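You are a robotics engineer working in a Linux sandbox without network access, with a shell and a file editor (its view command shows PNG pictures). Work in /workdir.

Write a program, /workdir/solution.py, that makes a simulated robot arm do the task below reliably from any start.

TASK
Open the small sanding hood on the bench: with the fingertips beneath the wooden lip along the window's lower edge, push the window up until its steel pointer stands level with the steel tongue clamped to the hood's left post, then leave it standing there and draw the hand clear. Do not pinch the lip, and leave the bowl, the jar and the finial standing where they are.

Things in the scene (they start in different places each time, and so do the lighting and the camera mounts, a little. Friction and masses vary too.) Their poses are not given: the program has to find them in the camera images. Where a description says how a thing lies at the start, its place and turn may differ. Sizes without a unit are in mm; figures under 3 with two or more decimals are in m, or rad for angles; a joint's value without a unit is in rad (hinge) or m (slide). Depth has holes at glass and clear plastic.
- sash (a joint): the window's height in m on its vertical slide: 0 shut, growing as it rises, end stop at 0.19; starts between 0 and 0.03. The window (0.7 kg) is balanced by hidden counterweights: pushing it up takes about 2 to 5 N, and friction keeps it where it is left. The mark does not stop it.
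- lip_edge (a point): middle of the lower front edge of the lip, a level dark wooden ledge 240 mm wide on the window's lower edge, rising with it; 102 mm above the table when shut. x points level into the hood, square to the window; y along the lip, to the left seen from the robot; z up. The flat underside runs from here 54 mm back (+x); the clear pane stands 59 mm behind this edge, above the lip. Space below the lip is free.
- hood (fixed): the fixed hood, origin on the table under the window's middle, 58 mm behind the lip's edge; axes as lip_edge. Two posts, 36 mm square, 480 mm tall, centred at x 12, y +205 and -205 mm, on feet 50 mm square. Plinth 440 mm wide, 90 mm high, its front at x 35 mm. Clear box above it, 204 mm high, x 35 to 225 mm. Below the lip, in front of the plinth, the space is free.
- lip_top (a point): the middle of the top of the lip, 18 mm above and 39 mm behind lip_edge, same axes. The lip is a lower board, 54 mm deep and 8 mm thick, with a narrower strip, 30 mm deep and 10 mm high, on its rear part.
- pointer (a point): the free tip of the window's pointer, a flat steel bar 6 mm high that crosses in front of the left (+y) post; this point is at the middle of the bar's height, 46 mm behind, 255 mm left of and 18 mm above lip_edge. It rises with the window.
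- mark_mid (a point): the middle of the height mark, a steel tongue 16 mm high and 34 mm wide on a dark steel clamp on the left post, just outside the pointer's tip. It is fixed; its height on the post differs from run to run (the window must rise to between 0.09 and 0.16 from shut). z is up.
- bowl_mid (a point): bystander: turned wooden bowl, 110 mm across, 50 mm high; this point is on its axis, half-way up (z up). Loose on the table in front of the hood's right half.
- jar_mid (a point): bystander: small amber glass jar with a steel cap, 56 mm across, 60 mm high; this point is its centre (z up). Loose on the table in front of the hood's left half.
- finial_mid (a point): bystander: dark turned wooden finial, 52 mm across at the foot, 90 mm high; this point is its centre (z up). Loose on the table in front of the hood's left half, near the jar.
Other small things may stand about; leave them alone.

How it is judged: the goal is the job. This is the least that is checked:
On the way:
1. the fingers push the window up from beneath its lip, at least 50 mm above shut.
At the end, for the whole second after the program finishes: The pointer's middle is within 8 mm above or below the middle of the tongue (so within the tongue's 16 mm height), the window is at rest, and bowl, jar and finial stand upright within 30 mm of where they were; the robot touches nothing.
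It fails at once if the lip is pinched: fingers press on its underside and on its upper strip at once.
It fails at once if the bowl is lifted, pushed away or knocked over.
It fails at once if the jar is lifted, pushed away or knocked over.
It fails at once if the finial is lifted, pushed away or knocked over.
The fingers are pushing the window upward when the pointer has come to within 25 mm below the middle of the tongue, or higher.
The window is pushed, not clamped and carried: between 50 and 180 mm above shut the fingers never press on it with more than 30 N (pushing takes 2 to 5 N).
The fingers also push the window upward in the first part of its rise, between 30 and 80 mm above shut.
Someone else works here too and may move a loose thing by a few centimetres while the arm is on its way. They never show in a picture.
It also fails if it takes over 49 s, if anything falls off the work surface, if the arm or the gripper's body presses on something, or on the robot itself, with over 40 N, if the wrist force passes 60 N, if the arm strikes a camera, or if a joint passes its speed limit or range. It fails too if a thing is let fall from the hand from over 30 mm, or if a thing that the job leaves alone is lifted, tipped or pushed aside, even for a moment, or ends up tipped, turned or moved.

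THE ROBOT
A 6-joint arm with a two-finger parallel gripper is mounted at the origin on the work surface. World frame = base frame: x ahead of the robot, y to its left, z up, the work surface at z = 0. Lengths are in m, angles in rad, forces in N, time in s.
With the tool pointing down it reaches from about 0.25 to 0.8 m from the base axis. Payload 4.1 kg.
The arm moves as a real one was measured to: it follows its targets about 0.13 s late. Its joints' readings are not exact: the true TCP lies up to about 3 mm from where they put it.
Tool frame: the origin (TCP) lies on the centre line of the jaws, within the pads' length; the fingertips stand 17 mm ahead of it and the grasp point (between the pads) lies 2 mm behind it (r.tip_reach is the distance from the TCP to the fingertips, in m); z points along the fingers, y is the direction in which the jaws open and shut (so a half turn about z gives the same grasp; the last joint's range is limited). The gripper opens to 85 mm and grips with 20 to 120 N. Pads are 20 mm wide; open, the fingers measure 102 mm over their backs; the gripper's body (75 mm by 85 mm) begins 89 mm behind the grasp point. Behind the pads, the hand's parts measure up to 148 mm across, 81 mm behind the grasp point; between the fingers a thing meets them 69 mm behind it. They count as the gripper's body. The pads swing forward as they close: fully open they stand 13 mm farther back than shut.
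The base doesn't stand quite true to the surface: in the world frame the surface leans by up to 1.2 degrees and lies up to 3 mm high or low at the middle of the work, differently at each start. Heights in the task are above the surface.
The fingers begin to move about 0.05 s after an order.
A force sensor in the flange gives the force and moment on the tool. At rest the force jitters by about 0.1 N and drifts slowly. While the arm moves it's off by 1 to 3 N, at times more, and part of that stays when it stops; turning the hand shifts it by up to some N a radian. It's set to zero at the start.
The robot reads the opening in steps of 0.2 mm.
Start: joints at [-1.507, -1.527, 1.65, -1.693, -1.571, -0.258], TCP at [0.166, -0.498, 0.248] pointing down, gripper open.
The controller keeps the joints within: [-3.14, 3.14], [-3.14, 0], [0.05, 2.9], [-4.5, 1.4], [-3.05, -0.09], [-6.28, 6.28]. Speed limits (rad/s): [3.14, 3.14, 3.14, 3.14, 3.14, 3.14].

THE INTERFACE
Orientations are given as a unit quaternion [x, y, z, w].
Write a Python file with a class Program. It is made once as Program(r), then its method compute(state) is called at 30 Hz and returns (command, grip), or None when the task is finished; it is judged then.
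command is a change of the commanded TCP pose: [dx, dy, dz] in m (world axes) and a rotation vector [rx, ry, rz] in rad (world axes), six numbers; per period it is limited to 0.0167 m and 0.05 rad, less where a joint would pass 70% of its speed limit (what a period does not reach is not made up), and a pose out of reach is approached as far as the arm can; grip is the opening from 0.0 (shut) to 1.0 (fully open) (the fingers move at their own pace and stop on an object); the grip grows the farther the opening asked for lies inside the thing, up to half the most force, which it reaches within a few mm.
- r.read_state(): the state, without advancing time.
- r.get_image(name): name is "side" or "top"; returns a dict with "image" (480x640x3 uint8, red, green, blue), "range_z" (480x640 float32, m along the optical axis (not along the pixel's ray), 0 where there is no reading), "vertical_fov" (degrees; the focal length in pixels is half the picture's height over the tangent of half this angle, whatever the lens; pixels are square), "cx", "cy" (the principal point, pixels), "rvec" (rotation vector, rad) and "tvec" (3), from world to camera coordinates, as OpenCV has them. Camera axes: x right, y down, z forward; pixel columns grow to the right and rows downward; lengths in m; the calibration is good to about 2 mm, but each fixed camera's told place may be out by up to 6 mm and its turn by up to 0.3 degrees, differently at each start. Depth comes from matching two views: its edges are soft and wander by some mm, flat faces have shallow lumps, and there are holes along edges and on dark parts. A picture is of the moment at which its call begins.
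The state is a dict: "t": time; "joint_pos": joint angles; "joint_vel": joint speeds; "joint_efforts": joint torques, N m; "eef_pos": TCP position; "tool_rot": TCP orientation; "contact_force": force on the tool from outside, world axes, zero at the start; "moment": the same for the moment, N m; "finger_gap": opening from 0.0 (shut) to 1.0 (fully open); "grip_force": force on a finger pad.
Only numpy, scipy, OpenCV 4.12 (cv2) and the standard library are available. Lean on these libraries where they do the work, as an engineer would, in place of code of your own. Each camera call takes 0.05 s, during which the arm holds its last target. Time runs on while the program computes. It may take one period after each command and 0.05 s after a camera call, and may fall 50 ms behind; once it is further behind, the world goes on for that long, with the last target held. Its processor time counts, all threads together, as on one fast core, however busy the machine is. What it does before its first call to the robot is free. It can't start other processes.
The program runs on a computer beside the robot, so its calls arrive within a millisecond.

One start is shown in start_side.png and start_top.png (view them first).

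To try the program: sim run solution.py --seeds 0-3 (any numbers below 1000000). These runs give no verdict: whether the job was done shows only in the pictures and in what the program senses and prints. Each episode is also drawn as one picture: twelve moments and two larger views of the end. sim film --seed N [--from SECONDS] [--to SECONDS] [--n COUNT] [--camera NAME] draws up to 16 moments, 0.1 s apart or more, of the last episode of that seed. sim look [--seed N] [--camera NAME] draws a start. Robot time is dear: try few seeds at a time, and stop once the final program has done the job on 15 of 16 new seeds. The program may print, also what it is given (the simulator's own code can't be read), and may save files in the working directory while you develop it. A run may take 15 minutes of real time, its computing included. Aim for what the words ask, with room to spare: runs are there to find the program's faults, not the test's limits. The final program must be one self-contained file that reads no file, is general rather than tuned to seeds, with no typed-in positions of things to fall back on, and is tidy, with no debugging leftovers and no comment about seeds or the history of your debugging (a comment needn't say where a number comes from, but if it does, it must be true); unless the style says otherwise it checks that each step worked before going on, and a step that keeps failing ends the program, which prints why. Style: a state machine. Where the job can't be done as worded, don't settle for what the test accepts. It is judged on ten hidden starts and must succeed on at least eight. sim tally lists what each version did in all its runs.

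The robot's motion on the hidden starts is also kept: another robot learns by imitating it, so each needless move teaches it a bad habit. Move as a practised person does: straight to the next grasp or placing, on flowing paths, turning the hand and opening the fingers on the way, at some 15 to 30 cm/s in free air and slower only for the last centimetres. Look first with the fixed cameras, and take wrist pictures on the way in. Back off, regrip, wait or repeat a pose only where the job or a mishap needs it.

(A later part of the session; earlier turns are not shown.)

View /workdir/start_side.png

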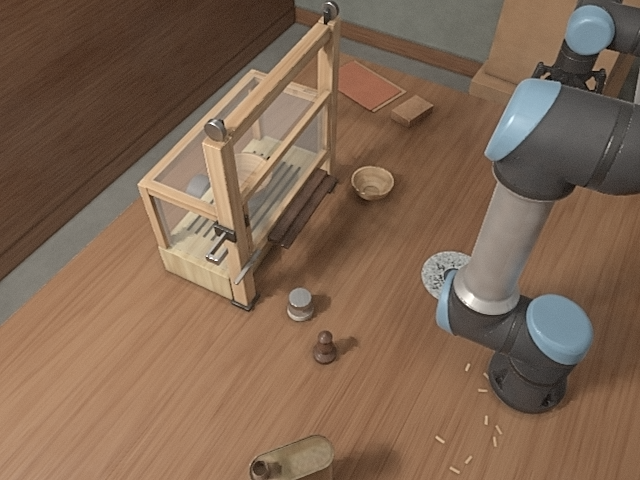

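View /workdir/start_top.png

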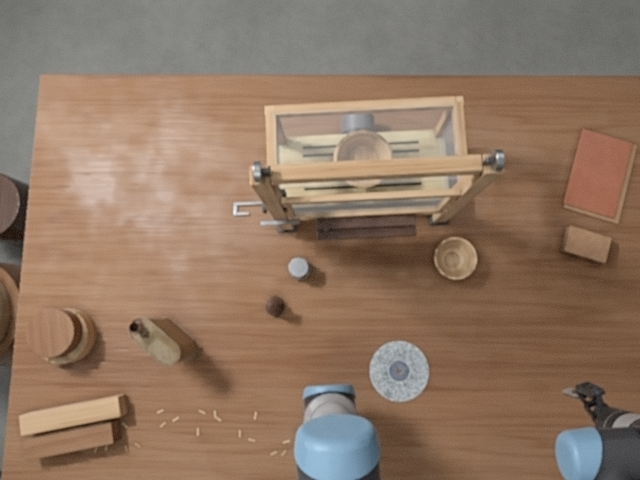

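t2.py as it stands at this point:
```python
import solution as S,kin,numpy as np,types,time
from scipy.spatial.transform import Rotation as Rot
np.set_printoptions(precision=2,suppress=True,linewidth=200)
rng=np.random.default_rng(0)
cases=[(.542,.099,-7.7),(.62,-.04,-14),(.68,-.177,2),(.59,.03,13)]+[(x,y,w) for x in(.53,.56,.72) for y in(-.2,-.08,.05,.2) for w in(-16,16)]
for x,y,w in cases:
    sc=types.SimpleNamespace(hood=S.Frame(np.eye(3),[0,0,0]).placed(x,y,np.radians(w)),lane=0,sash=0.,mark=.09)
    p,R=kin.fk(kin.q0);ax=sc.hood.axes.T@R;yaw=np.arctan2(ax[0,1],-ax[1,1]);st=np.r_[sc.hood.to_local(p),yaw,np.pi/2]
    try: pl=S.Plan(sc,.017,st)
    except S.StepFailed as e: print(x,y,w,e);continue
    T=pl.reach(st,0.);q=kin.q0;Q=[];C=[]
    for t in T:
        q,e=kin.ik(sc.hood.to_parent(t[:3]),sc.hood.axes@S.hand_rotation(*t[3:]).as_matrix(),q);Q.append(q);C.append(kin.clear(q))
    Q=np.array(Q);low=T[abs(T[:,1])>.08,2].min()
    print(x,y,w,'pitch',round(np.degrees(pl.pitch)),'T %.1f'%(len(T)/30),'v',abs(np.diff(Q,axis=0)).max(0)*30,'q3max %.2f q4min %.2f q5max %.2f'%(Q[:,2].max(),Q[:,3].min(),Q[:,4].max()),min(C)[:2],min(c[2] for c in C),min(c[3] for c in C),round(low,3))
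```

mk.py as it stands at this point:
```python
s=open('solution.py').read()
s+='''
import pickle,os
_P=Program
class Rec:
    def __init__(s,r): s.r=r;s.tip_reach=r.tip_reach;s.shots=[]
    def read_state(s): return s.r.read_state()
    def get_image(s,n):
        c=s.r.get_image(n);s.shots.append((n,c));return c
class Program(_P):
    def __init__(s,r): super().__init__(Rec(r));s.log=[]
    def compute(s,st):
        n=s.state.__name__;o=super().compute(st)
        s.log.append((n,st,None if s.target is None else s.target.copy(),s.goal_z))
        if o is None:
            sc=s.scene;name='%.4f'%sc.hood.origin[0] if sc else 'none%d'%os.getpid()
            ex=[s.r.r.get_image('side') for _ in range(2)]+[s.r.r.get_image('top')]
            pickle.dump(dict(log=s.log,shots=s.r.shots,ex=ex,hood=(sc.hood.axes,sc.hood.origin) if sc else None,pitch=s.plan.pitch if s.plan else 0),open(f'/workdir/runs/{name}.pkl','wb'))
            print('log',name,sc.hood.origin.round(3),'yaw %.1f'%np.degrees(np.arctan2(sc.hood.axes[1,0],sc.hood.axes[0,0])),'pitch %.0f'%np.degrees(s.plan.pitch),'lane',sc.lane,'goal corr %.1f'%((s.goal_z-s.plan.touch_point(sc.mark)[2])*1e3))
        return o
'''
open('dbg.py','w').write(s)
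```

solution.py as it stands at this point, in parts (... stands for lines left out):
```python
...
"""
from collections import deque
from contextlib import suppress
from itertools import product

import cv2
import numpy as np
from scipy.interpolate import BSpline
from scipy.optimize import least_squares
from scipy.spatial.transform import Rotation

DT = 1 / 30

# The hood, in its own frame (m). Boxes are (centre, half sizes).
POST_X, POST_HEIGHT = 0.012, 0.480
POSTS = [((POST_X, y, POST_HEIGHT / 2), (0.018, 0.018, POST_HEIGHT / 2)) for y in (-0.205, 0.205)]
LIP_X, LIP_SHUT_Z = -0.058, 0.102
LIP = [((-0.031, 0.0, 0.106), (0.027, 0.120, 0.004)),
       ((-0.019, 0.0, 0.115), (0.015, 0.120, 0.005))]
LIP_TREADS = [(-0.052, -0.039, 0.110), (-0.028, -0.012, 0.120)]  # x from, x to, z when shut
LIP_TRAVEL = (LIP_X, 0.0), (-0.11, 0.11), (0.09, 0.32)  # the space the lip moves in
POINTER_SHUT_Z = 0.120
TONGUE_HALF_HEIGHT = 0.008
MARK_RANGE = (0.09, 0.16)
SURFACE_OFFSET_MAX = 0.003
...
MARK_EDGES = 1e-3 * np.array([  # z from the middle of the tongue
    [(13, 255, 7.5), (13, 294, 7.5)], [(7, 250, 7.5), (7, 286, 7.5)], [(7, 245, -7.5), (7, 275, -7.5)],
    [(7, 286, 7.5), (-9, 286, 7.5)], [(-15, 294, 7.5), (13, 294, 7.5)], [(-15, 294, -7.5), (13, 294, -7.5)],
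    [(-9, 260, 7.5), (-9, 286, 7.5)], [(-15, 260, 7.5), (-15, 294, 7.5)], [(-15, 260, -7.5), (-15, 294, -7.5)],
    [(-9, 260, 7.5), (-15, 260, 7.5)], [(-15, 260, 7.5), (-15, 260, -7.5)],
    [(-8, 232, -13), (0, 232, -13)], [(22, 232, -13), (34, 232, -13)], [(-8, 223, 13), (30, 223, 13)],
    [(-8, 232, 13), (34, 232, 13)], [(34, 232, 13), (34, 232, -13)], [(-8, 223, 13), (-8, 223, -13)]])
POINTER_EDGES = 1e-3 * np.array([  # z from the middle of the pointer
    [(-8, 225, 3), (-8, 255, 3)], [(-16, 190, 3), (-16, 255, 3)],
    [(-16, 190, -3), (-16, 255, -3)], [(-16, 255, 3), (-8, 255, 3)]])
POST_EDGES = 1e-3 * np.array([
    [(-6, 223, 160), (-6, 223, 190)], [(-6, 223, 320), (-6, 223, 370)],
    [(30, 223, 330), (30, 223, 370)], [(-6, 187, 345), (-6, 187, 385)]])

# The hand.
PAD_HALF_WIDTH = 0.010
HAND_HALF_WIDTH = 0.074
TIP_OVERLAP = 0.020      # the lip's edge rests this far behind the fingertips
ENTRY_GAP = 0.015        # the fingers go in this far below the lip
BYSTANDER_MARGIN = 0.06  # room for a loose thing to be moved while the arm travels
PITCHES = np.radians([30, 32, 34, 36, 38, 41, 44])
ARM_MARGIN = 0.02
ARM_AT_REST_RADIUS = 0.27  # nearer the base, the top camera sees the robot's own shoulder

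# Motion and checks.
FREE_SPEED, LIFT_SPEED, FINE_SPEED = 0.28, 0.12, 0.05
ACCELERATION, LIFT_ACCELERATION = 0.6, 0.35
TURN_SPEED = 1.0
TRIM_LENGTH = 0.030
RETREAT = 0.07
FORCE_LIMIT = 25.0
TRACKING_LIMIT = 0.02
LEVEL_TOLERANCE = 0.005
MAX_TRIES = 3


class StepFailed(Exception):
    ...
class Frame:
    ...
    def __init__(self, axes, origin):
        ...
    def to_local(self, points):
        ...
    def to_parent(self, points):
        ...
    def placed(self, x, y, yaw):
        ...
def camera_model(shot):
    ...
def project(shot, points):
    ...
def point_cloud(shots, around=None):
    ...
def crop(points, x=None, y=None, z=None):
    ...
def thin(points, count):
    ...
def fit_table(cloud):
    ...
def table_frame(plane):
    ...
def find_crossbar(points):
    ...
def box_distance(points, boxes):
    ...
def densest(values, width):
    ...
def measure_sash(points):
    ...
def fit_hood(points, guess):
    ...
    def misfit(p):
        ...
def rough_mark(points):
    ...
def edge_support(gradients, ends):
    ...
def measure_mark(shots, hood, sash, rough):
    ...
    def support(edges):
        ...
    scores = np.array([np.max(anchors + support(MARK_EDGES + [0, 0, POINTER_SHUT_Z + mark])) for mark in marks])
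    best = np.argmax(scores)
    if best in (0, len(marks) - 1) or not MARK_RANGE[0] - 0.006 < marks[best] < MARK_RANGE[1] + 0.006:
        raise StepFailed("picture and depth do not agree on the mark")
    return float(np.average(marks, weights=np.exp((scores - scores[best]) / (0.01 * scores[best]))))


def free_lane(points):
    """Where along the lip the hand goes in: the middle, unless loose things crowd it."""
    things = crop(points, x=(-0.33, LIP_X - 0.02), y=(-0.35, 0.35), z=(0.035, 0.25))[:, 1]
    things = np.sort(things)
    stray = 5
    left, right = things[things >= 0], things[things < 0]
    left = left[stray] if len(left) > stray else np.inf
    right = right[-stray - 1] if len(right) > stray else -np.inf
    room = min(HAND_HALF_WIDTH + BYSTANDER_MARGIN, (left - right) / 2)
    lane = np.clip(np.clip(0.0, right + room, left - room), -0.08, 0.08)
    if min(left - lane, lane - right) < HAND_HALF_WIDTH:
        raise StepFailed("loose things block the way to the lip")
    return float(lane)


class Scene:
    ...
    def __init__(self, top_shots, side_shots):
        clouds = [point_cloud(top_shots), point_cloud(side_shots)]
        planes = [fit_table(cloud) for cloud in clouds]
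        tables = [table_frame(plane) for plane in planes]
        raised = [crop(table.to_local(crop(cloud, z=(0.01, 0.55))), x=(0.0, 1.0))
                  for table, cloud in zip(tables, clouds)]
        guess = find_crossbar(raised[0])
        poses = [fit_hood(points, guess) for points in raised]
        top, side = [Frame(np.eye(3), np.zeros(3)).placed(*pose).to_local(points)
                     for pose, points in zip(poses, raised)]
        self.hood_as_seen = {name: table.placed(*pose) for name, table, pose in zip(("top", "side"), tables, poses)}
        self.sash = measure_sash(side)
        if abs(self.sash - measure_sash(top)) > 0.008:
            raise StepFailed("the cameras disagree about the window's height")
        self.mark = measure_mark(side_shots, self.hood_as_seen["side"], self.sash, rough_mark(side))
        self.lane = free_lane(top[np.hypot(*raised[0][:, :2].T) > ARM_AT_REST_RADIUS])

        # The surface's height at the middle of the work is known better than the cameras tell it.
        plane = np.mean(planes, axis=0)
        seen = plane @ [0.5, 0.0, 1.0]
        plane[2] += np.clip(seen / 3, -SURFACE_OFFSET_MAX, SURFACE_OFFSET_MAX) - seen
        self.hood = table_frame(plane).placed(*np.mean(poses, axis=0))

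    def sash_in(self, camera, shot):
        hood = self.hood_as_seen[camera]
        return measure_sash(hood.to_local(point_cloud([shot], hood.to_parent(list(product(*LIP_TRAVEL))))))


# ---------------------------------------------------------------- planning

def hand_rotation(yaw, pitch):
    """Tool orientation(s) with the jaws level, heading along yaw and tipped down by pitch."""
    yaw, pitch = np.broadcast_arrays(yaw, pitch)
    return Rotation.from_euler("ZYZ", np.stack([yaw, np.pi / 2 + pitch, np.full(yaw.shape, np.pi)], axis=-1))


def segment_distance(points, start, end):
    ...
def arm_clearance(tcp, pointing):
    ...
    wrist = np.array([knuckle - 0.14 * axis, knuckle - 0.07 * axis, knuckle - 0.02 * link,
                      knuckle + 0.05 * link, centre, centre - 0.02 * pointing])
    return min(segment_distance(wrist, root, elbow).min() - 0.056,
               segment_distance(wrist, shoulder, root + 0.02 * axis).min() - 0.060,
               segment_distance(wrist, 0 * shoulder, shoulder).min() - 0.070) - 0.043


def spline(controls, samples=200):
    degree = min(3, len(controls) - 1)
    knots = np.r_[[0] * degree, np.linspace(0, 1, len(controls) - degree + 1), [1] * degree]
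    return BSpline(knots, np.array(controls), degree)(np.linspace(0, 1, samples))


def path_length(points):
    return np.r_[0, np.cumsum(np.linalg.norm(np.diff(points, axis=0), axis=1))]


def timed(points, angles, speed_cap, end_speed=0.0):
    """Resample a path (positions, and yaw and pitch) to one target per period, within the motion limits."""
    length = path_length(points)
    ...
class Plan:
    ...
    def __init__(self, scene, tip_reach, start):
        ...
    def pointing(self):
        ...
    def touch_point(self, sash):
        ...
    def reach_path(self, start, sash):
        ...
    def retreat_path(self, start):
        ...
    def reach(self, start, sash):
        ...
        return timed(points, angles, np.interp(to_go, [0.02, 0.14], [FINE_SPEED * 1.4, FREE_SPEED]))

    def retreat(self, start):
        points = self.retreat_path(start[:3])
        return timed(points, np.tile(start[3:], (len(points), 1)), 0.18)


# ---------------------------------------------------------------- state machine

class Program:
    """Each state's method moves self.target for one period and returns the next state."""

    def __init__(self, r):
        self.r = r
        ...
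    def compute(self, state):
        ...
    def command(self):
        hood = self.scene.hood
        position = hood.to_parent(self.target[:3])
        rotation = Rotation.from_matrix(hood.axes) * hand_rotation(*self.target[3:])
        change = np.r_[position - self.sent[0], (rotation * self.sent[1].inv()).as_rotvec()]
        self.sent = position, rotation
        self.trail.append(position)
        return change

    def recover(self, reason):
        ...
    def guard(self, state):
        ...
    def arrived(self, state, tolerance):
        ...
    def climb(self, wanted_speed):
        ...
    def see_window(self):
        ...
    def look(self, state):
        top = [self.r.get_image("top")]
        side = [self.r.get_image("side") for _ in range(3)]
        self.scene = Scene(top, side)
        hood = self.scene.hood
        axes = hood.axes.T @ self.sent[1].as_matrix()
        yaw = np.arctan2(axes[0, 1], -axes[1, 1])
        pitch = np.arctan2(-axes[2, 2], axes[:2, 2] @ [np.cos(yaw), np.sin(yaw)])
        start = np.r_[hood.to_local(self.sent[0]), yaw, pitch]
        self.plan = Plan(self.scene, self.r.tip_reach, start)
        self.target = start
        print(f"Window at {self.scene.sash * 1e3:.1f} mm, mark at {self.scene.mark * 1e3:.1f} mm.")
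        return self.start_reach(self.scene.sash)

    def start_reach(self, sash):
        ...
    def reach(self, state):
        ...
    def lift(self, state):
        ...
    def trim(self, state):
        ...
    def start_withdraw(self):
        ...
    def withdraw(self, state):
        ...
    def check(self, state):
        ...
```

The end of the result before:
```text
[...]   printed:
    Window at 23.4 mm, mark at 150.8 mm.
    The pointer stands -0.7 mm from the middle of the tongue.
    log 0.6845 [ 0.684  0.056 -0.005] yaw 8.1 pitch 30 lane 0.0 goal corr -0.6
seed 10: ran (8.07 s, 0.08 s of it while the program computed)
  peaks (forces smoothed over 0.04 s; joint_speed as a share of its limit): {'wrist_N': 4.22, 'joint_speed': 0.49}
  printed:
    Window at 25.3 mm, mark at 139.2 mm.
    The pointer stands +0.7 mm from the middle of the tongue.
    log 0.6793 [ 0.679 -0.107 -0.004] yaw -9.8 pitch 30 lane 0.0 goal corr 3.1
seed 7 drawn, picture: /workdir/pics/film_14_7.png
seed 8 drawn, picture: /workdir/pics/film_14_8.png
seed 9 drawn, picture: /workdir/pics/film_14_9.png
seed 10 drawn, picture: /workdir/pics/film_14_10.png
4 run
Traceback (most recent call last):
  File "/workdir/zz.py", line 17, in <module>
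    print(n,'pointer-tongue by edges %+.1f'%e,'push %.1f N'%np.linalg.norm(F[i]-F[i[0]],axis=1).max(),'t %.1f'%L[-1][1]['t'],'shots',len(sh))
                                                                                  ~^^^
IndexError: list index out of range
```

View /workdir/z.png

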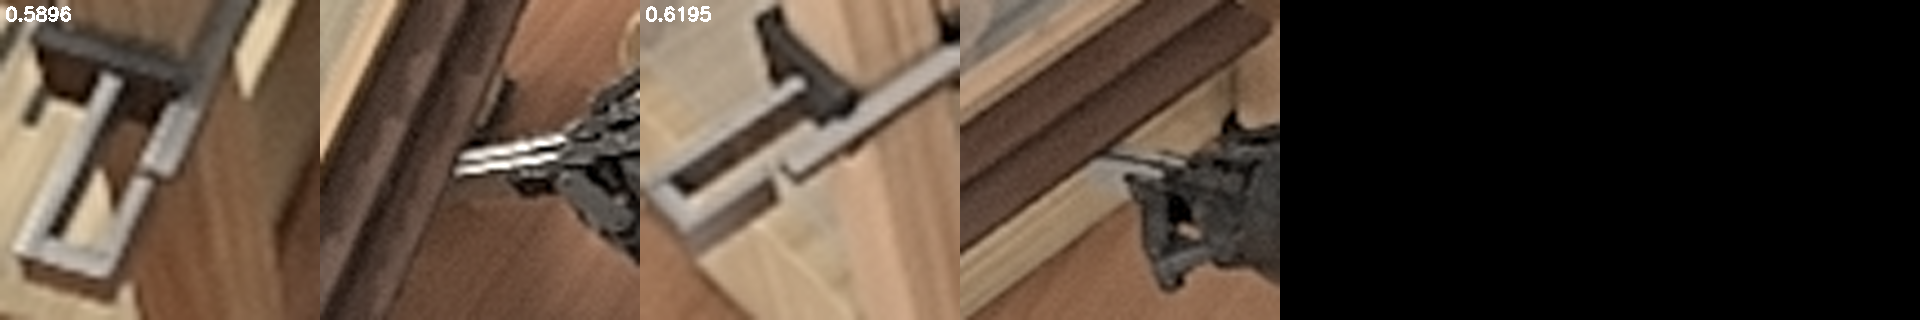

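```bash
cd /workdir; python3 - <<'E'
import pickle,glob,numpy as np,solution as S
for f in sorted(glob.glob('runs/*')):
    d=pickle.load(open(f,'rb'));A,o=d['hood'];sh=[c for _,c in d['shots']];sc=S.Scene(sh[:1],sh[1:4]);print(f,o,np.degrees(np.arctan2(A[1,0],A[0,0])),sc.sash,sc.mark,sc.lane,d['pitch'])
E
```

View /workdir/pics/film_14_8.png

```text
runs/0.5152.pkl [5.15159155e-01 3.64674543e-02 2.59994108e-04] 8.045043557559966 0.004576439049549977 0.12038607285799104 0.0 0
runs/0.5420.pkl [0.54203881 0.09962337 0.00263919] -7.61370891727827 0.004754117291015589 0.0902797253724263 0.0 0.5235987755982988
runs/0.6793.pkl [ 0.67934048 -0.10722798 -0.00385556] -9.82889183658649 0.025319004717778253 0.13920500131624153 0.0 0.5235987755982988
runs/0.6845.pkl [ 0.68448167  0.05624256 -0.00472783] 8.090526601822136 0.02341555783722918 0.1508137631918602 0.0 0.5235987755982988
```

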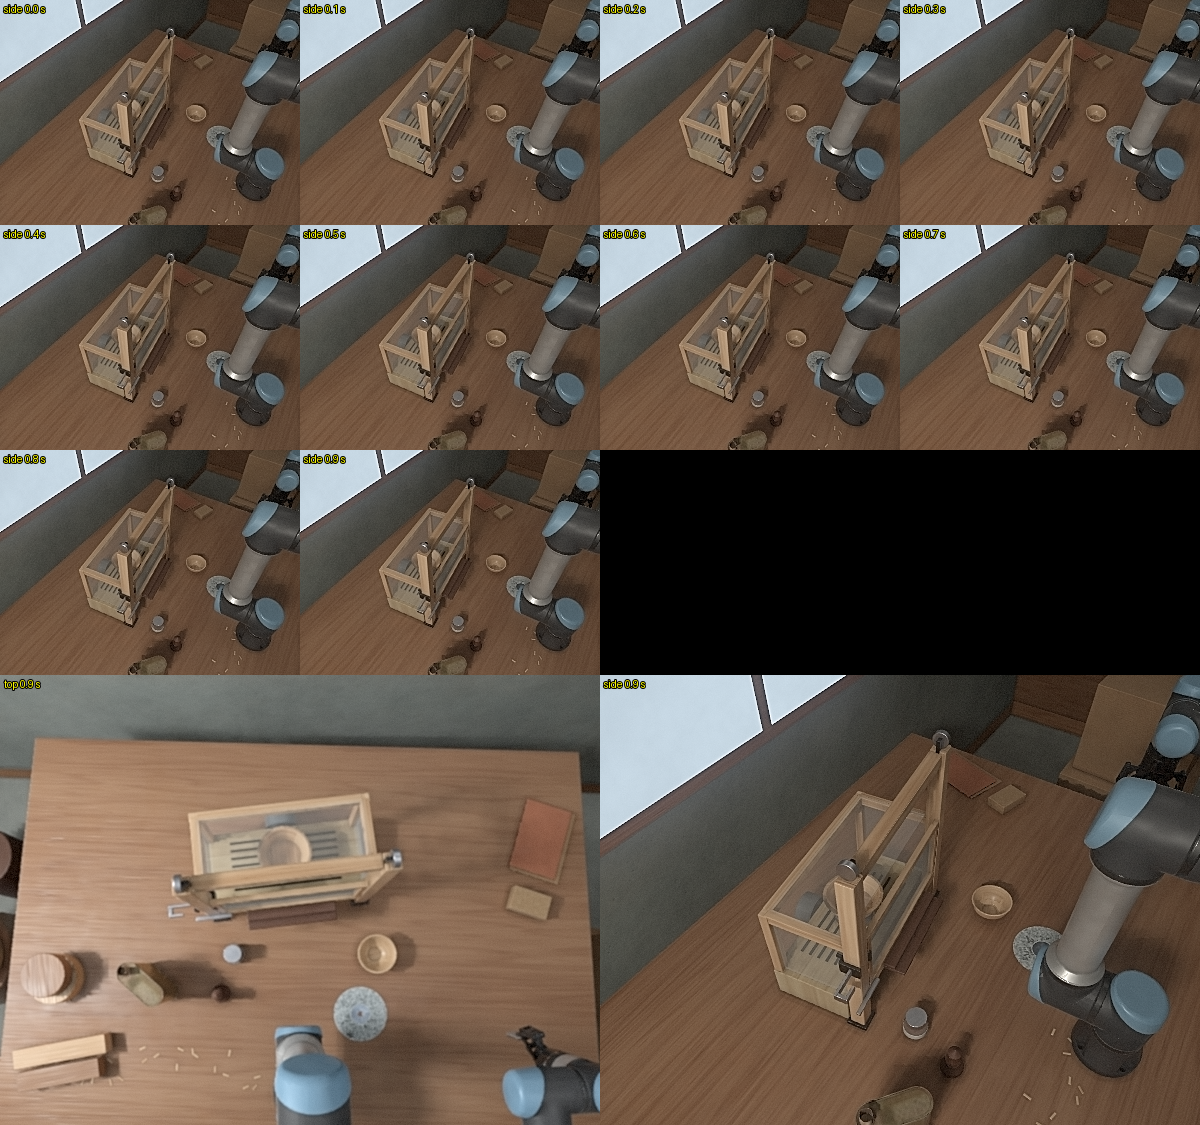

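```bash
cd /workdir; cp solution.py v1.py; python3 - <<'E'
s=open('solution.py').read()
def rep(a,b):
    global s
    assert s.count(a)==1,a
    s=s.replace(a,b)
a=s.index("def hand_rotation");b=s.index("def spline")
s=s[:a]+'''def hand_rotation(angles):
    """Tool orientation(s) for (yaw, pitch, swing).

    With the jaws level the hand heads along yaw and tips down by pitch. It then
    swings within the plane of the pads' upper sides, so both still meet the lip.
    """
    yaw, pitch, swing = np.asarray(angles, float).T
    euler = np.stack([yaw, np.pi / 2 + pitch, -swing], axis=-1)
    return Rotation.from_euler("ZYX", euler) * Rotation.from_euler("z", np.pi)


def segment_distance(points, start, end):
    span = end - start
    share = np.clip(np.sum((points - start) * span, axis=-1) / np.sum(span * span, axis=-1), 0, 1)
    return np.linalg.norm(points - start - share[..., None] * span, axis=-1)


class Arm:
    """The arm's postures along a path of targets, modelled as a UR5e made of capsules."""

    SHOULDER = np.array([0, 0, 0.1625])
    UPPER, FORE, SIDEWAYS, WRIST_LINK, TOOL = 0.425, 0.3922, 0.1333, 0.0997, 0.291
    WRIST_RADIUS = 0.043

    def __init__(self, hood, path):
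        up = np.array([0.0, 0.0, 1.0])
        pointing = hand_rotation(path[:, 3:]).apply(up) @ hood.axes.T
        centre = hood.to_parent(path[:, :3]) - self.TOOL * pointing
        radius = np.linalg.norm(centre[:, :2], axis=1)
        pan = np.arctan2(centre[:, 1], centre[:, 0]) - np.arcsin(np.minimum(self.SIDEWAYS / radius, 1))
        ahead = np.column_stack([np.cos(pan), np.sin(pan), np.zeros_like(pan)])
        axis = np.cross(up, ahead)
        link = np.cross(pointing, axis)
        link /= np.linalg.norm(link, axis=1, keepdims=True)
        knuckle = centre - self.WRIST_LINK * link
        out, rise = np.sum(knuckle * ahead, axis=1), knuckle[:, 2] - self.SHOULDER[2]
        cos_bend = (out**2 + rise**2 - self.UPPER**2 - self.FORE**2) / (2 * self.UPPER * self.FORE)
        bend = np.arccos(np.clip(cos_bend, -1, 1))
        lift = np.arctan2(rise, out) + np.arctan2(self.FORE * np.sin(bend), self.UPPER + self.FORE * np.cos(bend))
        nod = np.arctan2(link[:, 2], np.sum(link * ahead, axis=1)) - lift + bend
        self.joints = np.unwrap(np.column_stack([pan, lift, bend, nod]), axis=0)
        self.in_range = radius.min() > self.SIDEWAYS + 0.025 and bend.max() < 2.85
        self.root = self.SHOULDER + 0.138 * axis
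        self.elbow = self.root + self.UPPER * (np.cos(lift)[:, None] * ahead + np.sin(lift)[:, None] * up)
        self.wrist = np.array([knuckle - 0.14 * axis, knuckle - 0.07 * axis, knuckle - 0.02 * link,
                               knuckle + 0.05 * link, centre, centre - 0.02 * pointing])

    def self_gap(self):
        """The least gap between the wrist and the upper arm, the shoulder or the base."""
        return min(segment_distance(self.wrist, self.root, self.elbow).min() - 0.056,
                   segment_distance(self.wrist, self.SHOULDER, self.root).min() - 0.065,
                   segment_distance(self.wrist, np.zeros(3), self.SHOULDER).min() - 0.070) - self.WRIST_RADIUS


'''+s[b:]
a=s.index("def timed");b=s.index("# ---------------------------------------------------------------- state machine")
s=s[:a]+'''def timed(hood, path, speed_cap):
    """Resample a path to one target per period, from rest to rest, within the limits of hand and joints."""
    length = path_length(path)
    steps = np.diff(length)
    slope = np.gradient(path, length, axis=0)
    curvature = np.linalg.norm(np.gradient(slope[:, :3], length, axis=0), axis=1)
    joint_slope = np.abs(np.gradient(Arm(hood, path).joints, length, axis=0)).max(axis=1)
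    speed = 1 / np.max([np.ones_like(length) / speed_cap, np.sqrt(curvature / ACCELERATION),
                        np.linalg.norm(slope[:, 3:], axis=1) / TURN_SPEED, joint_slope / JOINT_SPEED], axis=0)
    speed[[0, -1]] = 0.0
    for i, step in enumerate(steps):
        speed[i + 1] = min(speed[i + 1], np.sqrt(speed[i]**2 + 2 * ACCELERATION * step))
    for i, step in reversed(list(enumerate(steps))):
        speed[i] = min(speed[i], np.sqrt(speed[i + 1]**2 + 2 * ACCELERATION * step))
    times = np.r_[0, np.cumsum(2 * steps / (speed[1:] + speed[:-1]))]
    ticks = np.linspace(0, times[-1], int(np.ceil(times[-1] / DT)) + 1)[1:]
    travelled = CubicHermiteSpline(times, length, speed)(ticks)
    return np.column_stack([np.interp(travelled, length, column) for column in path.T])


class Plan:
    """The hand's paths, in the hood's frame. A target is (x, y, z, yaw, pitch, swing)."""

    def __init__(self, scene, tip_reach, start):
        """Take the flattest, squarest hand that keeps the wrist clear of the arm and the loose things."""
        self.scene, self.tip_reach = scene, tip_reach
        for pitch, swing in sorted(product(PITCHES, SWINGS), key=lambda a: a[0] + 0.4 * abs(a[1])):
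            self.angles = np.radians([0.0, pitch, swing])
            self.pad_up, _, self.pointing = hand_rotation(self.angles).as_matrix().T
            lifted = np.r_[self.touch_point(scene.mark), self.angles]
            arm = Arm(scene.hood, np.vstack([self.reach_path(start, scene.sash)[::3], self.retreat_path(lifted)]))
            if arm.in_range and arm.self_gap() > ARM_MARGIN and self.spares_things(arm):
                return
        raise StepFailed("there is no room for the arm to get under the lip")

    def spares_things(self, arm):
        """Whether the wrist passes above each loose thing, or well beside it."""
        wrist = self.scene.hood.to_local(arm.wrist.reshape(-1, 3))
        wrist = crop(wrist, z=(-np.inf, 0.2))
        things = thin(self.scene.things, 300)
        beside = cdist(wrist[:, :2], things[:, :2]) > Arm.WRIST_RADIUS + BYSTANDER_MARGIN
        above = wrist[:, 2:] - things[:, 2] > Arm.WRIST_RADIUS + 0.015
        return np.all(beside | above)

    def touch_point(self, sash):
        """Where the TCP is when the pads' upper sides carry the lip at this window height."""
        edge = np.array([LIP_X, self.scene.lane, LIP_SHUT_Z + sash])
        return edge - PAD_HALF_WIDTH * self.pad_up + (TIP_OVERLAP - self.tip_reach) * self.pointing

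    def reach_path(self, start, sash):
        """One sweep: over the loose things, down in front of the lip, and in beneath it."""
        under = self.touch_point(sash) - [0, 0, ENTRY_GAP]
        controls = [start[:3], under + [-0.045, 0, 0.055], under - 0.036 * self.pointing * [1, 0, 1], under]
        aside = start[1] - self.scene.lane
        if abs(aside) > 0.2:
            controls.insert(1, under + [-0.060, 0.3 * aside, 0.13])
        points = spline(controls)
        length = path_length(points)
        # The hand has its heading before it goes in; it flattens late, which keeps the wrist off the arm.
        early = np.clip(length / (length[-1] - 0.04), 0, 1)
        heading, flattening = early**2 * (3 - 2 * early), (length / length[-1])**2
        shares = np.column_stack([heading, flattening, heading])
        return np.hstack([points, (1 - shares) * start[3:] + shares * self.angles])

    def retreat_path(self, start):
        """Dip away from the lip and draw back, the wrist rising as it does so."""
        moves = np.zeros((4, 6))
        moves[1:, 0] = -0.008, -0.03, -RETREAT
        moves[1:, 2] = -0.006, -0.006, 0.010
        moves[2:, 4] = RETREAT_TILT / 3, RETREAT_TILT
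        return spline(start + moves, 30)

    def reach(self, start, sash):
        path = self.reach_path(start, sash)
        length = path_length(path)
        return timed(self.scene.hood, path, np.interp(length[-1] - length, [0.02, 0.14], [ENTRY_SPEED, FREE_SPEED]))

    def retreat(self, start):
        return timed(self.scene.hood, self.retreat_path(start), FREE_SPEED)


'''+s[b:]
rep("def path_length(points):\n    return np.r_[0, np.cumsum(np.linalg.norm(np.diff(points, axis=0), axis=1))]","def path_length(path):\n    return np.r_[0, np.cumsum(np.linalg.norm(np.diff(path[:, :3], axis=0), axis=1))]")
rep("import BSpline","import BSpline, CubicHermiteSpline")
rep("from scipy.spatial.transform","from scipy.spatial.distance import cdist\nfrom scipy.spatial.transform")
rep("PITCHES = np.radians([30, 32, 34, 36, 38, 41, 44])","PITCHES = (30, 33, 36, 39, 42, 45, 50)  # degrees below level\nSWINGS = (0, -8, 8, -16, 16, -24, 24)   # degrees")
rep("FREE_SPEED, LIFT_SPEED, FINE_SPEED = 0.28, 0.12, 0.05","FREE_SPEED, ENTRY_SPEED, LIFT_SPEED, FINE_SPEED = 0.28, 0.07, 0.12, 0.05")
rep("TURN_SPEED = 1.0","TURN_SPEED, JOINT_SPEED = 1.0, 1.8")
rep("RETREAT = 0.07","RETREAT, RETREAT_TILT = 0.07, np.radians(10)")
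rep("hand_rotation(*self.target[3:])","hand_rotation(self.target[3:])")
rep("self.sent[0]), yaw, pitch]","self.sent[0]), yaw, pitch, 0.0]")
rep('''def free_lane(points):
    """Where along the lip the hand goes in: the middle, unless loose things crowd it."""
    things = crop(points, x=(-0.33, LIP_X - 0.02), y=(-0.35, 0.35), z=(0.035, 0.25))[:, 1]
    things = np.sort(things)
''','''def free_lane(things):
    """Where along the lip the hand goes in: the middle, unless loose things crowd it."""
    things = np.sort(crop(things, x=(-0.28, 0.0))[:, 1])
''')
rep("        self.lane = free_lane(top[np.hypot(*raised[0][:, :2].T) > ARM_AT_REST_RADIUS])\n",'''        self.things = crop(top[np.hypot(*raised[0][:, :2].T) > ARM_AT_REST_RADIUS],
                           x=(-0.45, LIP_X - 0.02), y=(-0.32, 0.32), z=(0.03, 0.15))
        self.lane = free_lane(self.things)
''')
rep("ARM_AT_REST_RADIUS = 0.27","ARM_AT_REST_RADIUS = 0.25")
open('solution.py','w').write(s)
E
sed -i "s/pitch=s.plan.pitch if s.plan else 0/pitch=0/; s/'pitch %.0f'%np.degrees(s.plan.pitch)/np.degrees(s.plan.angles).round() if s.plan else None/; s/((s.goal_z-s.plan.touch_point(sc.mark)\[2\])\*1e3)/(s.carry_offset*1e3)/" mk.py
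cat > t2.py <<'E'
import solution as S,kin,numpy as np,types,time,sys
np.set_printoptions(precision=2,suppress=True,linewidth=200)
rng=np.random.default_rng(0)
def blob(x,y,r,h):
    a=np.linspace(0,6.28,30);return np.c_[x+r*np.cos(a),y+r*np.sin(a),a*0+h]
things=np.vstack([blob(-.23,.19,.02,.09),blob(-.1,.18,.028,.06),blob(-.17,-.2,.055,.05)])
cases=[(.515,.036,8),(.542,.1,-7.7)]+[(x,y,w) for x in(.49,.52,.56,.72) for y in(-.18,-.08,0,.08,.18) for w in(-15,0,15)]
for x,y,w in cases:
    sc=types.SimpleNamespace(hood=S.Frame(np.eye(3),[0,0,0]).placed(x,y,np.radians(w)),lane=0,sash=0.,mark=.09,things=things)
    p,R=kin.fk(kin.q0);ax=sc.hood.axes.T@R;yaw=np.arctan2(ax[0,1],-ax[1,1]);st=np.r_[sc.hood.to_local(p),yaw,np.pi/2,0]
    assert abs(S.hand_rotation(st[3:]).as_matrix()-ax).max()<1e-2
    t0=time.process_time()
    try: pl=S.Plan(sc,.017,st)
    except S.StepFailed as e: print(x,y,w,e);continue
    t0=time.process_time()-t0
    T=pl.reach(st,0.);n=len(T);low=T[abs(T[:,1])>.08,2].min()
    U=np.tile(T[-1],(27,1));U[:,2]+=np.arange(27)*.004;T=np.vstack([T,U,pl.retreat(U[-1])]);q=kin.q0;Q=[];C=[]
    for t in T:
        q,e=kin.ik(sc.hood.to_parent(t[:3]),sc.hood.axes@S.hand_rotation(t[3:]).as_matrix(),q);Q.append(q);C.append(kin.clear(q))
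    Q=np.array(Q)
    print(x,y,w,np.degrees(pl.angles[1:]),'T %.1f'%(n/30),'v',abs(np.diff(Q,axis=0)).max(0)*30,'q3max %.2f q4min %.2f q5max %.2f'%(Q[:,2].max(),Q[:,3].min(),Q[:,4].max()),*min(C)[:2],min(c[2] for c in C),min(c[3] for c in C),round(low,3),'%.2fs'%t0)
E
OMP_NUM_THREADS=1 python3 t2.py
```

```text
0.515 0.036 8 [33. 24.] T 3.3 v [0.44 0.75 0.6  1.79 0.59 0.77] q3max 2.77 q4min -2.75 q5max -0.52 0.028 ua-w2 0.063 0.088 0.171 0.11s
0.542 0.1 -7.7 [30.  0.] T 3.6 v [0.85 1.29 0.5  1.8  0.36 0.42] q3max 2.74 q4min -4.26 q5max -1.47 0.044 ua-w2 0.046 0.077 0.16 0.00s
0.49 -0.18 -15 [30. 24.] T 2.7 v [0.43 0.76 0.68 1.72 0.74 0.98] q3max 2.76 q4min -2.79 q5max -0.47 0.029 ua-w2 0.062 0.083 0.175 0.05s
0.49 -0.18 0 [30.  8.] T 2.8 v [0.46 0.74 0.73 1.76 0.84 0.95] q3max 2.75 q4min -2.88 q5max -0.52 0.033 ua-w2 0.062 0.088 0.184 0.01s
0.49 -0.18 15 [30.  0.] T 3.0 v [0.43 0.52 0.6  1.09 0.82 1.01] q3max 2.64 q4min -2.58 q5max -0.53 0.074 ua-w2 0.063 0.088 0.198 0.00s
0.49 -0.08 -15 [ 30. -24.] T 3.0 v [0.98 1.36 0.67 1.8  0.43 0.45] q3max 2.77 q4min -4.33 q5max -1.57 0.034 ua-w2 0.04 0.067 0.166 0.05s
0.49 -0.08 0 [30. 24.] T 3.0 v [0.5  0.6  0.58 1.32 0.7  1.06] q3max 2.72 q4min -2.30 q5max -0.51 0.045 ua-w2 0.063 0.083 0.173 0.06s
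0.49 -0.08 15 [30.  8.] T 3.1 v [0.46 0.61 0.61 1.19 0.73 1.01] q3max 2.73 q4min -2.43 q5max -0.53 0.044 ua-w2 0.063 0.088 0.183 0.02s
0.49 0 -15 [ 30. -16.] T 3.2 v [1.16 1.38 0.57 1.79 0.58 0.62] q3max 2.77 q4min -4.23 q5max -1.57 0.035 ua-w2 0.044 0.077 0.164 0.03s
0.49 0 0 [ 42. -24.] T 3.1 v [0.83 1.15 0.59 1.77 0.23 0.37] q3max 2.77 q4min -3.91 q5max -1.57 0.032 ua-w2 0.06 0.102 0.168 0.17s
0.49 0 15 [30. 16.] T 3.2 v [0.52 0.65 0.59 1.32 0.7  0.94] q3max 2.76 q4min -2.35 q5max -0.52 0.032 ua-w2 0.063 0.086 0.177 0.03s
0.49 0.08 -15 [30. -8.] T 3.4 v [1.28 1.37 0.58 1.8  0.69 0.71] q3max 2.73 q4min -4.12 q5max -1.57 0.046 ua-w2 0.047 0.083 0.159 0.01s
0.49 0.08 0 [ 30. -24.] T 3.4 v [1.05 1.29 0.54 1.79 0.53 0.52] q3max 2.74 q4min -4.21 q5max -1.57 0.043 ua-w2 0.041 0.07 0.162 0.07s
0.49 0.08 15 [33. 24.] T 3.4 v [0.5  0.67 0.57 1.55 0.65 0.79] q3max 2.77 q4min -2.45 q5max -0.53 0.029 ua-w2 0.063 0.088 0.171 0.08s
0.49 0.18 -15 [30.  0.] T 3.8 v [1.36 1.37 0.58 1.79 0.75 0.78] q3max 2.65 q4min -3.96 q5max -1.52 0.072 ua-w2 0.051 0.087 0.153 0.01s
0.49 0.18 0 [33.  0.] T 3.7 v [1.01 1.34 0.54 1.81 0.43 0.56] q3max 2.78 q4min -4.18 q5max -1.45 0.029 ua-w2 0.049 0.093 0.157 0.01s
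0.49 0.18 15 [ 33. -16.] T 3.6 v [0.81 1.26 0.5  1.79 0.3  0.41] q3max 2.79 q4min -4.24 q5max -1.57 0.029 ua-w2 0.048 0.087 0.163 0.06s
0.52 -0.18 -15 [36.  0.] T 2.7 v [0.45 1.14 0.84 1.77 0.58 0.48] q3max 2.79 q4min -3.90 q5max -1.00 0.027 ua-w2 0.045 0.098 0.176 0.02s
0.52 -0.18 0 [30.  0.] T 2.8 v [0.45 0.96 0.82 1.76 0.89 0.78] q3max 2.77 q4min -3.64 q5max -0.61 0.029 ua-w2 0.052 0.088 0.184 0.00s
0.52 -0.18 15 [30.  0.] T 3.0 v [0.46 0.57 0.62 1.33 0.83 0.84] q3max 2.60 q4min -2.82 q5max -0.52 0.086 ua-w2 0.063 0.088 0.198 0.01s
0.52 -0.08 -15 [ 30. -16.] T 3.0 v [0.77 1.33 0.69 1.79 0.23 0.33] q3max 2.77 q4min -4.34 q5max -1.57 0.036 ua-w2 0.046 0.071 0.168 0.03s
0.52 -0.08 0 [33. 16.] T 3.0 v [0.38 0.79 0.67 1.74 0.72 0.76] q3max 2.78 q4min -3.04 q5max -0.56 0.024 ua-w2 0.063 0.091 0.174 0.06s
0.52 -0.08 15 [33.  0.] T 3.1 v [0.44 0.77 0.7  1.72 0.82 0.78] q3max 2.77 q4min -3.15 q5max -0.60 0.026 ua-w2 0.063 0.093 0.184 0.01s
0.52 0 -15 [30. -8.] T 3.3 v [0.93 1.37 0.58 1.8  0.37 0.47] q3max 2.77 q4min -4.30 q5max -1.57 0.033 ua-w2 0.047 0.077 0.162 0.01s
0.52 0 0 [ 30. -24.] T 3.2 v [0.75 1.37 0.63 1.8  0.22 0.31] q3max 2.78 q4min -4.40 q5max -1.57 0.032 sh-w2 0.043 0.063 0.166 0.04s
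0.52 0 15 [30. 16.] T 3.2 v [0.46 0.67 0.61 1.61 0.69 0.79] q3max 2.72 q4min -2.67 q5max -0.50 0.044 ua-w2 0.063 0.086 0.175 0.05s
0.52 0.08 -15 [30.  0.] T 3.5 v [1.08 1.38 0.55 1.81 0.48 0.57] q3max 2.75 q4min -4.24 q5max -1.50 0.04 ua-w2 0.048 0.079 0.16 0.01s
0.52 0.08 0 [ 30. -16.] T 3.4 v [0.87 1.32 0.52 1.81 0.35 0.4 ] q3max 2.76 q4min -4.29 q5max -1.57 0.04 ua-w2 0.046 0.072 0.162 0.03s
0.52 0.08 15 [30. 24.] T 3.4 v [0.44 0.77 0.59 1.79 0.6  0.76] q3max 2.74 q4min -2.76 q5max -0.48 0.038 ua-w2 0.062 0.083 0.171 0.05s
0.52 0.18 -15 [30.  0.] T 3.8 v [1.17 1.25 0.55 1.72 0.68 0.61] q3max 2.60 q4min -3.94 q5max -1.54 0.088 ua-w2 0.053 0.086 0.153 0.01s
0.52 0.18 0 [30.  0.] T 3.7 v [0.89 1.3  0.51 1.8  0.4  0.45] q3max 2.74 q4min -4.25 q5max -1.47 0.044 ua-w2 0.047 0.077 0.157 0.00s
0.52 0.18 15 [36.  0.] T 3.7 v [0.57 1.19 0.57 1.74 0.28 0.34] q3max 2.79 q4min -4.02 q5max -1.23 0.026 ua-w2 0.044 0.098 0.164 0.03s
0.56 -0.18 -15 [30.  0.] T 2.8 v [0.48 1.27 0.84 1.8  0.55 0.45] q3max 2.73 q4min -4.16 q5max -1.03 0.052 ua-w2 0.037 0.082 0.174 0.00s
0.56 -0.18 0 [30.  0.] T 2.9 v [0.48 1.03 0.78 1.77 0.81 0.75] q3max 2.67 q4min -3.76 q5max -0.69 0.067 ua-w2 0.047 0.088 0.184 0.00s
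0.56 -0.18 15 [30.  0.] T 3.1 v [0.48 0.69 0.6  1.53 0.82 0.73] q3max 2.53 q4min -3.07 q5max -0.54 0.112 ua-w2 0.062 0.088 0.202 0.01s
0.56 -0.08 -15 [30.  0.] T 3.1 v [0.5  1.33 0.74 1.8  0.28 0.25] q3max 2.77 q4min -4.30 q5max -1.31 0.035 ua-w2 0.038 0.078 0.168 0.00s
0.56 -0.08 0 [30.  0.] T 3.0 v [0.48 1.23 0.79 1.8  0.67 0.6 ] q3max 2.79 q4min -4.10 q5max -0.84 0.025 ua-w2 0.036 0.088 0.173 0.00s
0.56 -0.08 15 [30.  0.] T 3.2 v [0.47 0.9  0.69 1.76 0.82 0.8 ] q3max 2.70 q4min -3.48 q5max -0.59 0.056 ua-w2 0.056 0.088 0.186 0.00s
0.56 0 -15 [30.  0.] T 3.3 v [0.71 1.32 0.58 1.8  0.26 0.35] q3max 2.74 q4min -4.28 q5max -1.46 0.046 ua-w2 0.044 0.077 0.162 0.01s
0.56 0 0 [33.  0.] T 3.2 v [0.5  1.26 0.71 1.79 0.41 0.39] q3max 2.79 q4min -4.12 q5max -1.09 0.026 ua-w2 0.039 0.093 0.166 0.01s
0.56 0 15 [30.  0.] T 3.3 v [0.48 1.09 0.73 1.79 0.73 0.74] q3max 2.78 q4min -3.86 q5max -0.69 0.027 ua-w2 0.044 0.088 0.178 0.00s
0.56 0.08 -15 [30.  0.] T 3.5 v [0.92 1.16 0.51 1.8  0.46 0.44] q3max 2.66 q4min -4.14 q5max -1.53 0.072 ua-w2 0.051 0.078 0.159 0.00s
0.56 0.08 0 [30.  0.] T 3.5 v [0.55 1.32 0.61 1.8  0.25 0.31] q3max 2.78 q4min -4.30 q5max -1.32 0.033 ua-w2 0.039 0.077 0.163 0.00s
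0.56 0.08 15 [33.  0.] T 3.4 v [0.51 1.19 0.66 1.79 0.5  0.56] q3max 2.78 q4min -3.98 q5max -0.92 0.03 ua-w2 0.041 0.093 0.172 0.01s
0.56 0.18 -15 [30.  0.] T 3.8 v [1.   1.11 0.52 1.58 0.6  0.49] q3max 2.53 q4min -3.90 q5max -1.55 0.112 ua-w2 0.056 0.084 0.153 0.00s
0.56 0.18 0 [30.  0.] T 3.8 v [0.78 1.13 0.48 1.8  0.35 0.37] q3max 2.66 q4min -4.16 q5max -1.49 0.075 ua-w2 0.048 0.077 0.156 0.00s
0.56 0.18 15 [30.  0.] T 3.7 v [0.57 1.29 0.54 1.8  0.31 0.31] q3max 2.74 q4min -4.22 q5max -1.20 0.048 ua-w2 0.038 0.079 0.164 0.00s
0.72 -0.18 -15 [30.  0.] T 3.2 v [0.53 0.81 0.47 1.56 0.25 0.28] q3max 2.31 q4min -3.87 q5max -1.32 0.181 ua-w2 0.05 0.078 0.172 0.01s
0.72 -0.18 0 [30.  0.] T 3.2 v [0.53 0.81 0.51 1.39 0.53 0.48] q3max 2.27 q4min -3.73 q5max -0.96 0.189 ua-w2 0.051 0.085 0.183 0.00s
0.72 -0.18 15 [30.  0.] T 3.2 v [0.5  0.69 0.33 1.33 0.77 0.66] q3max 2.16 q4min -3.39 q5max -0.69 0.217 ua-w2 0.059 0.088 0.184 0.00s
0.72 -0.08 -15 [30.  0.] T 3.4 v [0.55 0.82 0.39 1.55 0.12 0.29] q3max 2.34 q4min -3.91 q5max -1.47 0.175 ua-w2 0.052 0.077 0.164 0.00s
0.72 -0.08 0 [30.  0.] T 3.4 v [0.54 0.86 0.48 1.48 0.39 0.35] q3max 2.35 q4min -3.86 q5max -1.12 0.168 ua-w2 0.048 0.081 0.173 0.00s
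0.72 -0.08 15 [30.  0.] T 3.4 v [0.53 0.8  0.48 1.39 0.6  0.62] q3max 2.27 q4min -3.61 q5max -0.80 0.19 ua-w2 0.054 0.088 0.191 0.00s
0.72 0 -15 [30.  0.] T 3.6 v [0.58 0.78 0.3  1.49 0.21 0.29] q3max 2.32 q4min -3.90 q5max -1.55 0.181 ua-w3 0.056 0.077 0.161 0.00s
0.72 0 0 [30.  0.] T 3.6 v [0.55 0.86 0.41 1.5  0.27 0.26] q3max 2.37 q4min -3.91 q5max -1.28 0.164 ua-w2 0.048 0.078 0.166 0.00s
0.72 0 15 [30.  0.] T 3.6 v [0.54 0.85 0.47 1.36 0.49 0.53] q3max 2.33 q4min -3.74 q5max -0.92 0.175 ua-w2 0.05 0.087 0.182 0.00s
0.72 0.08 -15 [30.  0.] T 3.8 v [0.63 0.73 0.35 1.36 0.31 0.3 ] q3max 2.27 q4min -3.83 q5max -1.57 0.193 ua-w2 0.061 0.078 0.155 0.01s
0.72 0.08 0 [30.  0.] T 3.8 v [0.58 0.83 0.32 1.46 0.16 0.26] q3max 2.35 q4min -3.92 q5max -1.41 0.172 ua-w2 0.051 0.077 0.163 0.00s
0.72 0.08 15 [30.  0.] T 3.8 v [0.55 0.86 0.42 1.36 0.39 0.4 ] q3max 2.35 q4min -3.83 q5max -1.06 0.17 ua-w2 0.048 0.082 0.174 0.00s
0.72 0.18 -15 [30.  0.] T 4.1 v [0.7  0.72 0.38 1.14 0.41 0.34] q3max 2.20 q4min -3.70 q5max -1.57 0.205 ua-w2 0.064 0.081 0.152 0.01s
0.72 0.18 0 [30.  0.] T 4.1 v [0.62 0.75 0.34 1.33 0.21 0.28] q3max 2.27 q4min -3.86 q5max -1.53 0.192 ua-w3 0.057 0.077 0.156 0.00s
0.72 0.18 15 [30.  0.] T 4.1 v [0.59 0.82 0.33 1.34 0.26 0.25] q3max 2.31 q4min -3.86 q5max -1.27 0.18 ua-w2 0.05 0.078 0.168 0.01s
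```

```bash
cd /workdir; python3 - <<'E'
s=open('solution.py').read()
a="        self.in_range = radius.min() > self.SIDEWAYS + 0.025 and bend.max() < 2.85\n"
assert a in s
s=s.replace(a,"""        first_wrist_joint = -np.pi / 2 - self.joints[:, 3]
        self.in_range = radius.min() > self.SIDEWAYS + 0.025 and bend.max() < 2.85 and first_wrist_joint.min() > -4.38
""")
open('solution.py','w').write(s)
E
OMP_NUM_THREADS=1 python3 t2.py | grep -E "room|^0.52 0 0"; mv runs/* old; python3 mk.py; sim run dbg.py --seeds 8,11,12,13; python3 zz.py
```

View /workdir/z.png

```text
0.52 0 0 [ 33. -24.] T 3.2 v [0.76 1.36 0.61 1.8  0.23 0.33] q3max 2.77 q4min -4.27 q5max -1.57 0.038 ua-w2 0.047 0.078 0.166 0.11s
seed 8: ran (8.02 s, 0.07 s of it while the program computed)
  peaks (forces smoothed over 0.04 s; joint_speed as a share of its limit): {'wrist_N': 4.27, 'joint_speed': 0.49}
  printed:
    Window at 4.6 mm, mark at 120.4 mm.
    The pointer stands -0.7 mm from the middle of the tongue.
    log 0.5154 [0.515 0.036 0.   ] yaw 8.1 [ 0. 33. 24.] lane 0.0 goal corr 1.9
seed 11: ran (7.81 s, 0.06 s of it while the program computed)
  peaks (forces smoothed over 0.04 s; joint_speed as a share of its limit): {'wrist_N': 4.71, 'joint_speed': 0.57}
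  printed:
    Window at 6.6 mm, mark at 96.4 mm.
    The pointer stands -0.9 mm from the middle of the tongue.
    log 0.5824 [ 0.582  0.019 -0.   ] yaw -13.4 [ 0. 30.  0.] lane 0.0 goal corr -3.7
seed 12: ran (8.54 s, 0.06 s of it while the program computed)
  peaks (forces smoothed over 0.04 s; joint_speed as a share of its limit): {'wrist_N': 5.63, 'joint_speed': 0.51}
  printed:
    Window at 27.5 mm, mark at 136.7 mm.
    The pointer stands -0.6 mm from the middle of the tongue.
    log 0.5223 [ 0.522  0.216 -0.001] yaw -9.1 [ 0. 30.  0.] lane 0.0 goal corr -0.0
seed 13: ran (8.18 s)
  peaks (forces smoothed over 0.04 s; joint_speed as a share of its limit): {'wrist_N': 5.71, 'joint_speed': 0.52}
  printed:
    Window at 24.1 mm, mark at 135.1 mm.
    The pointer stands -1.3 mm from the middle of the tongue.
    log 0.6045 [ 0.605  0.098 -0.001] yaw -6.7 [ 0. 30.  0.] lane 0.0 goal corr -1.8
seed 8 drawn, picture: /workdir/pics/film_18_8.png
seed 11 drawn, picture: /workdir/pics/film_18_11.png
seed 12 drawn, picture: /workdir/pics/film_18_12.png
seed 13 drawn, picture: /workdir/pics/film_18_13.png
4 run
0.5154 pointer-tongue by edges +1.0 push 6.2 N t 6.5 shots 6
0.5223 pointer-tongue by edges -1.4 push 6.8 N t 7.0 shots 6
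0.5824 pointer-tongue by edges +0.2 push 6.0 N t 6.3 shots 6
0.6045 pointer-tongue by edges -0.2 push 6.2 N t 6.7 shots 6
```

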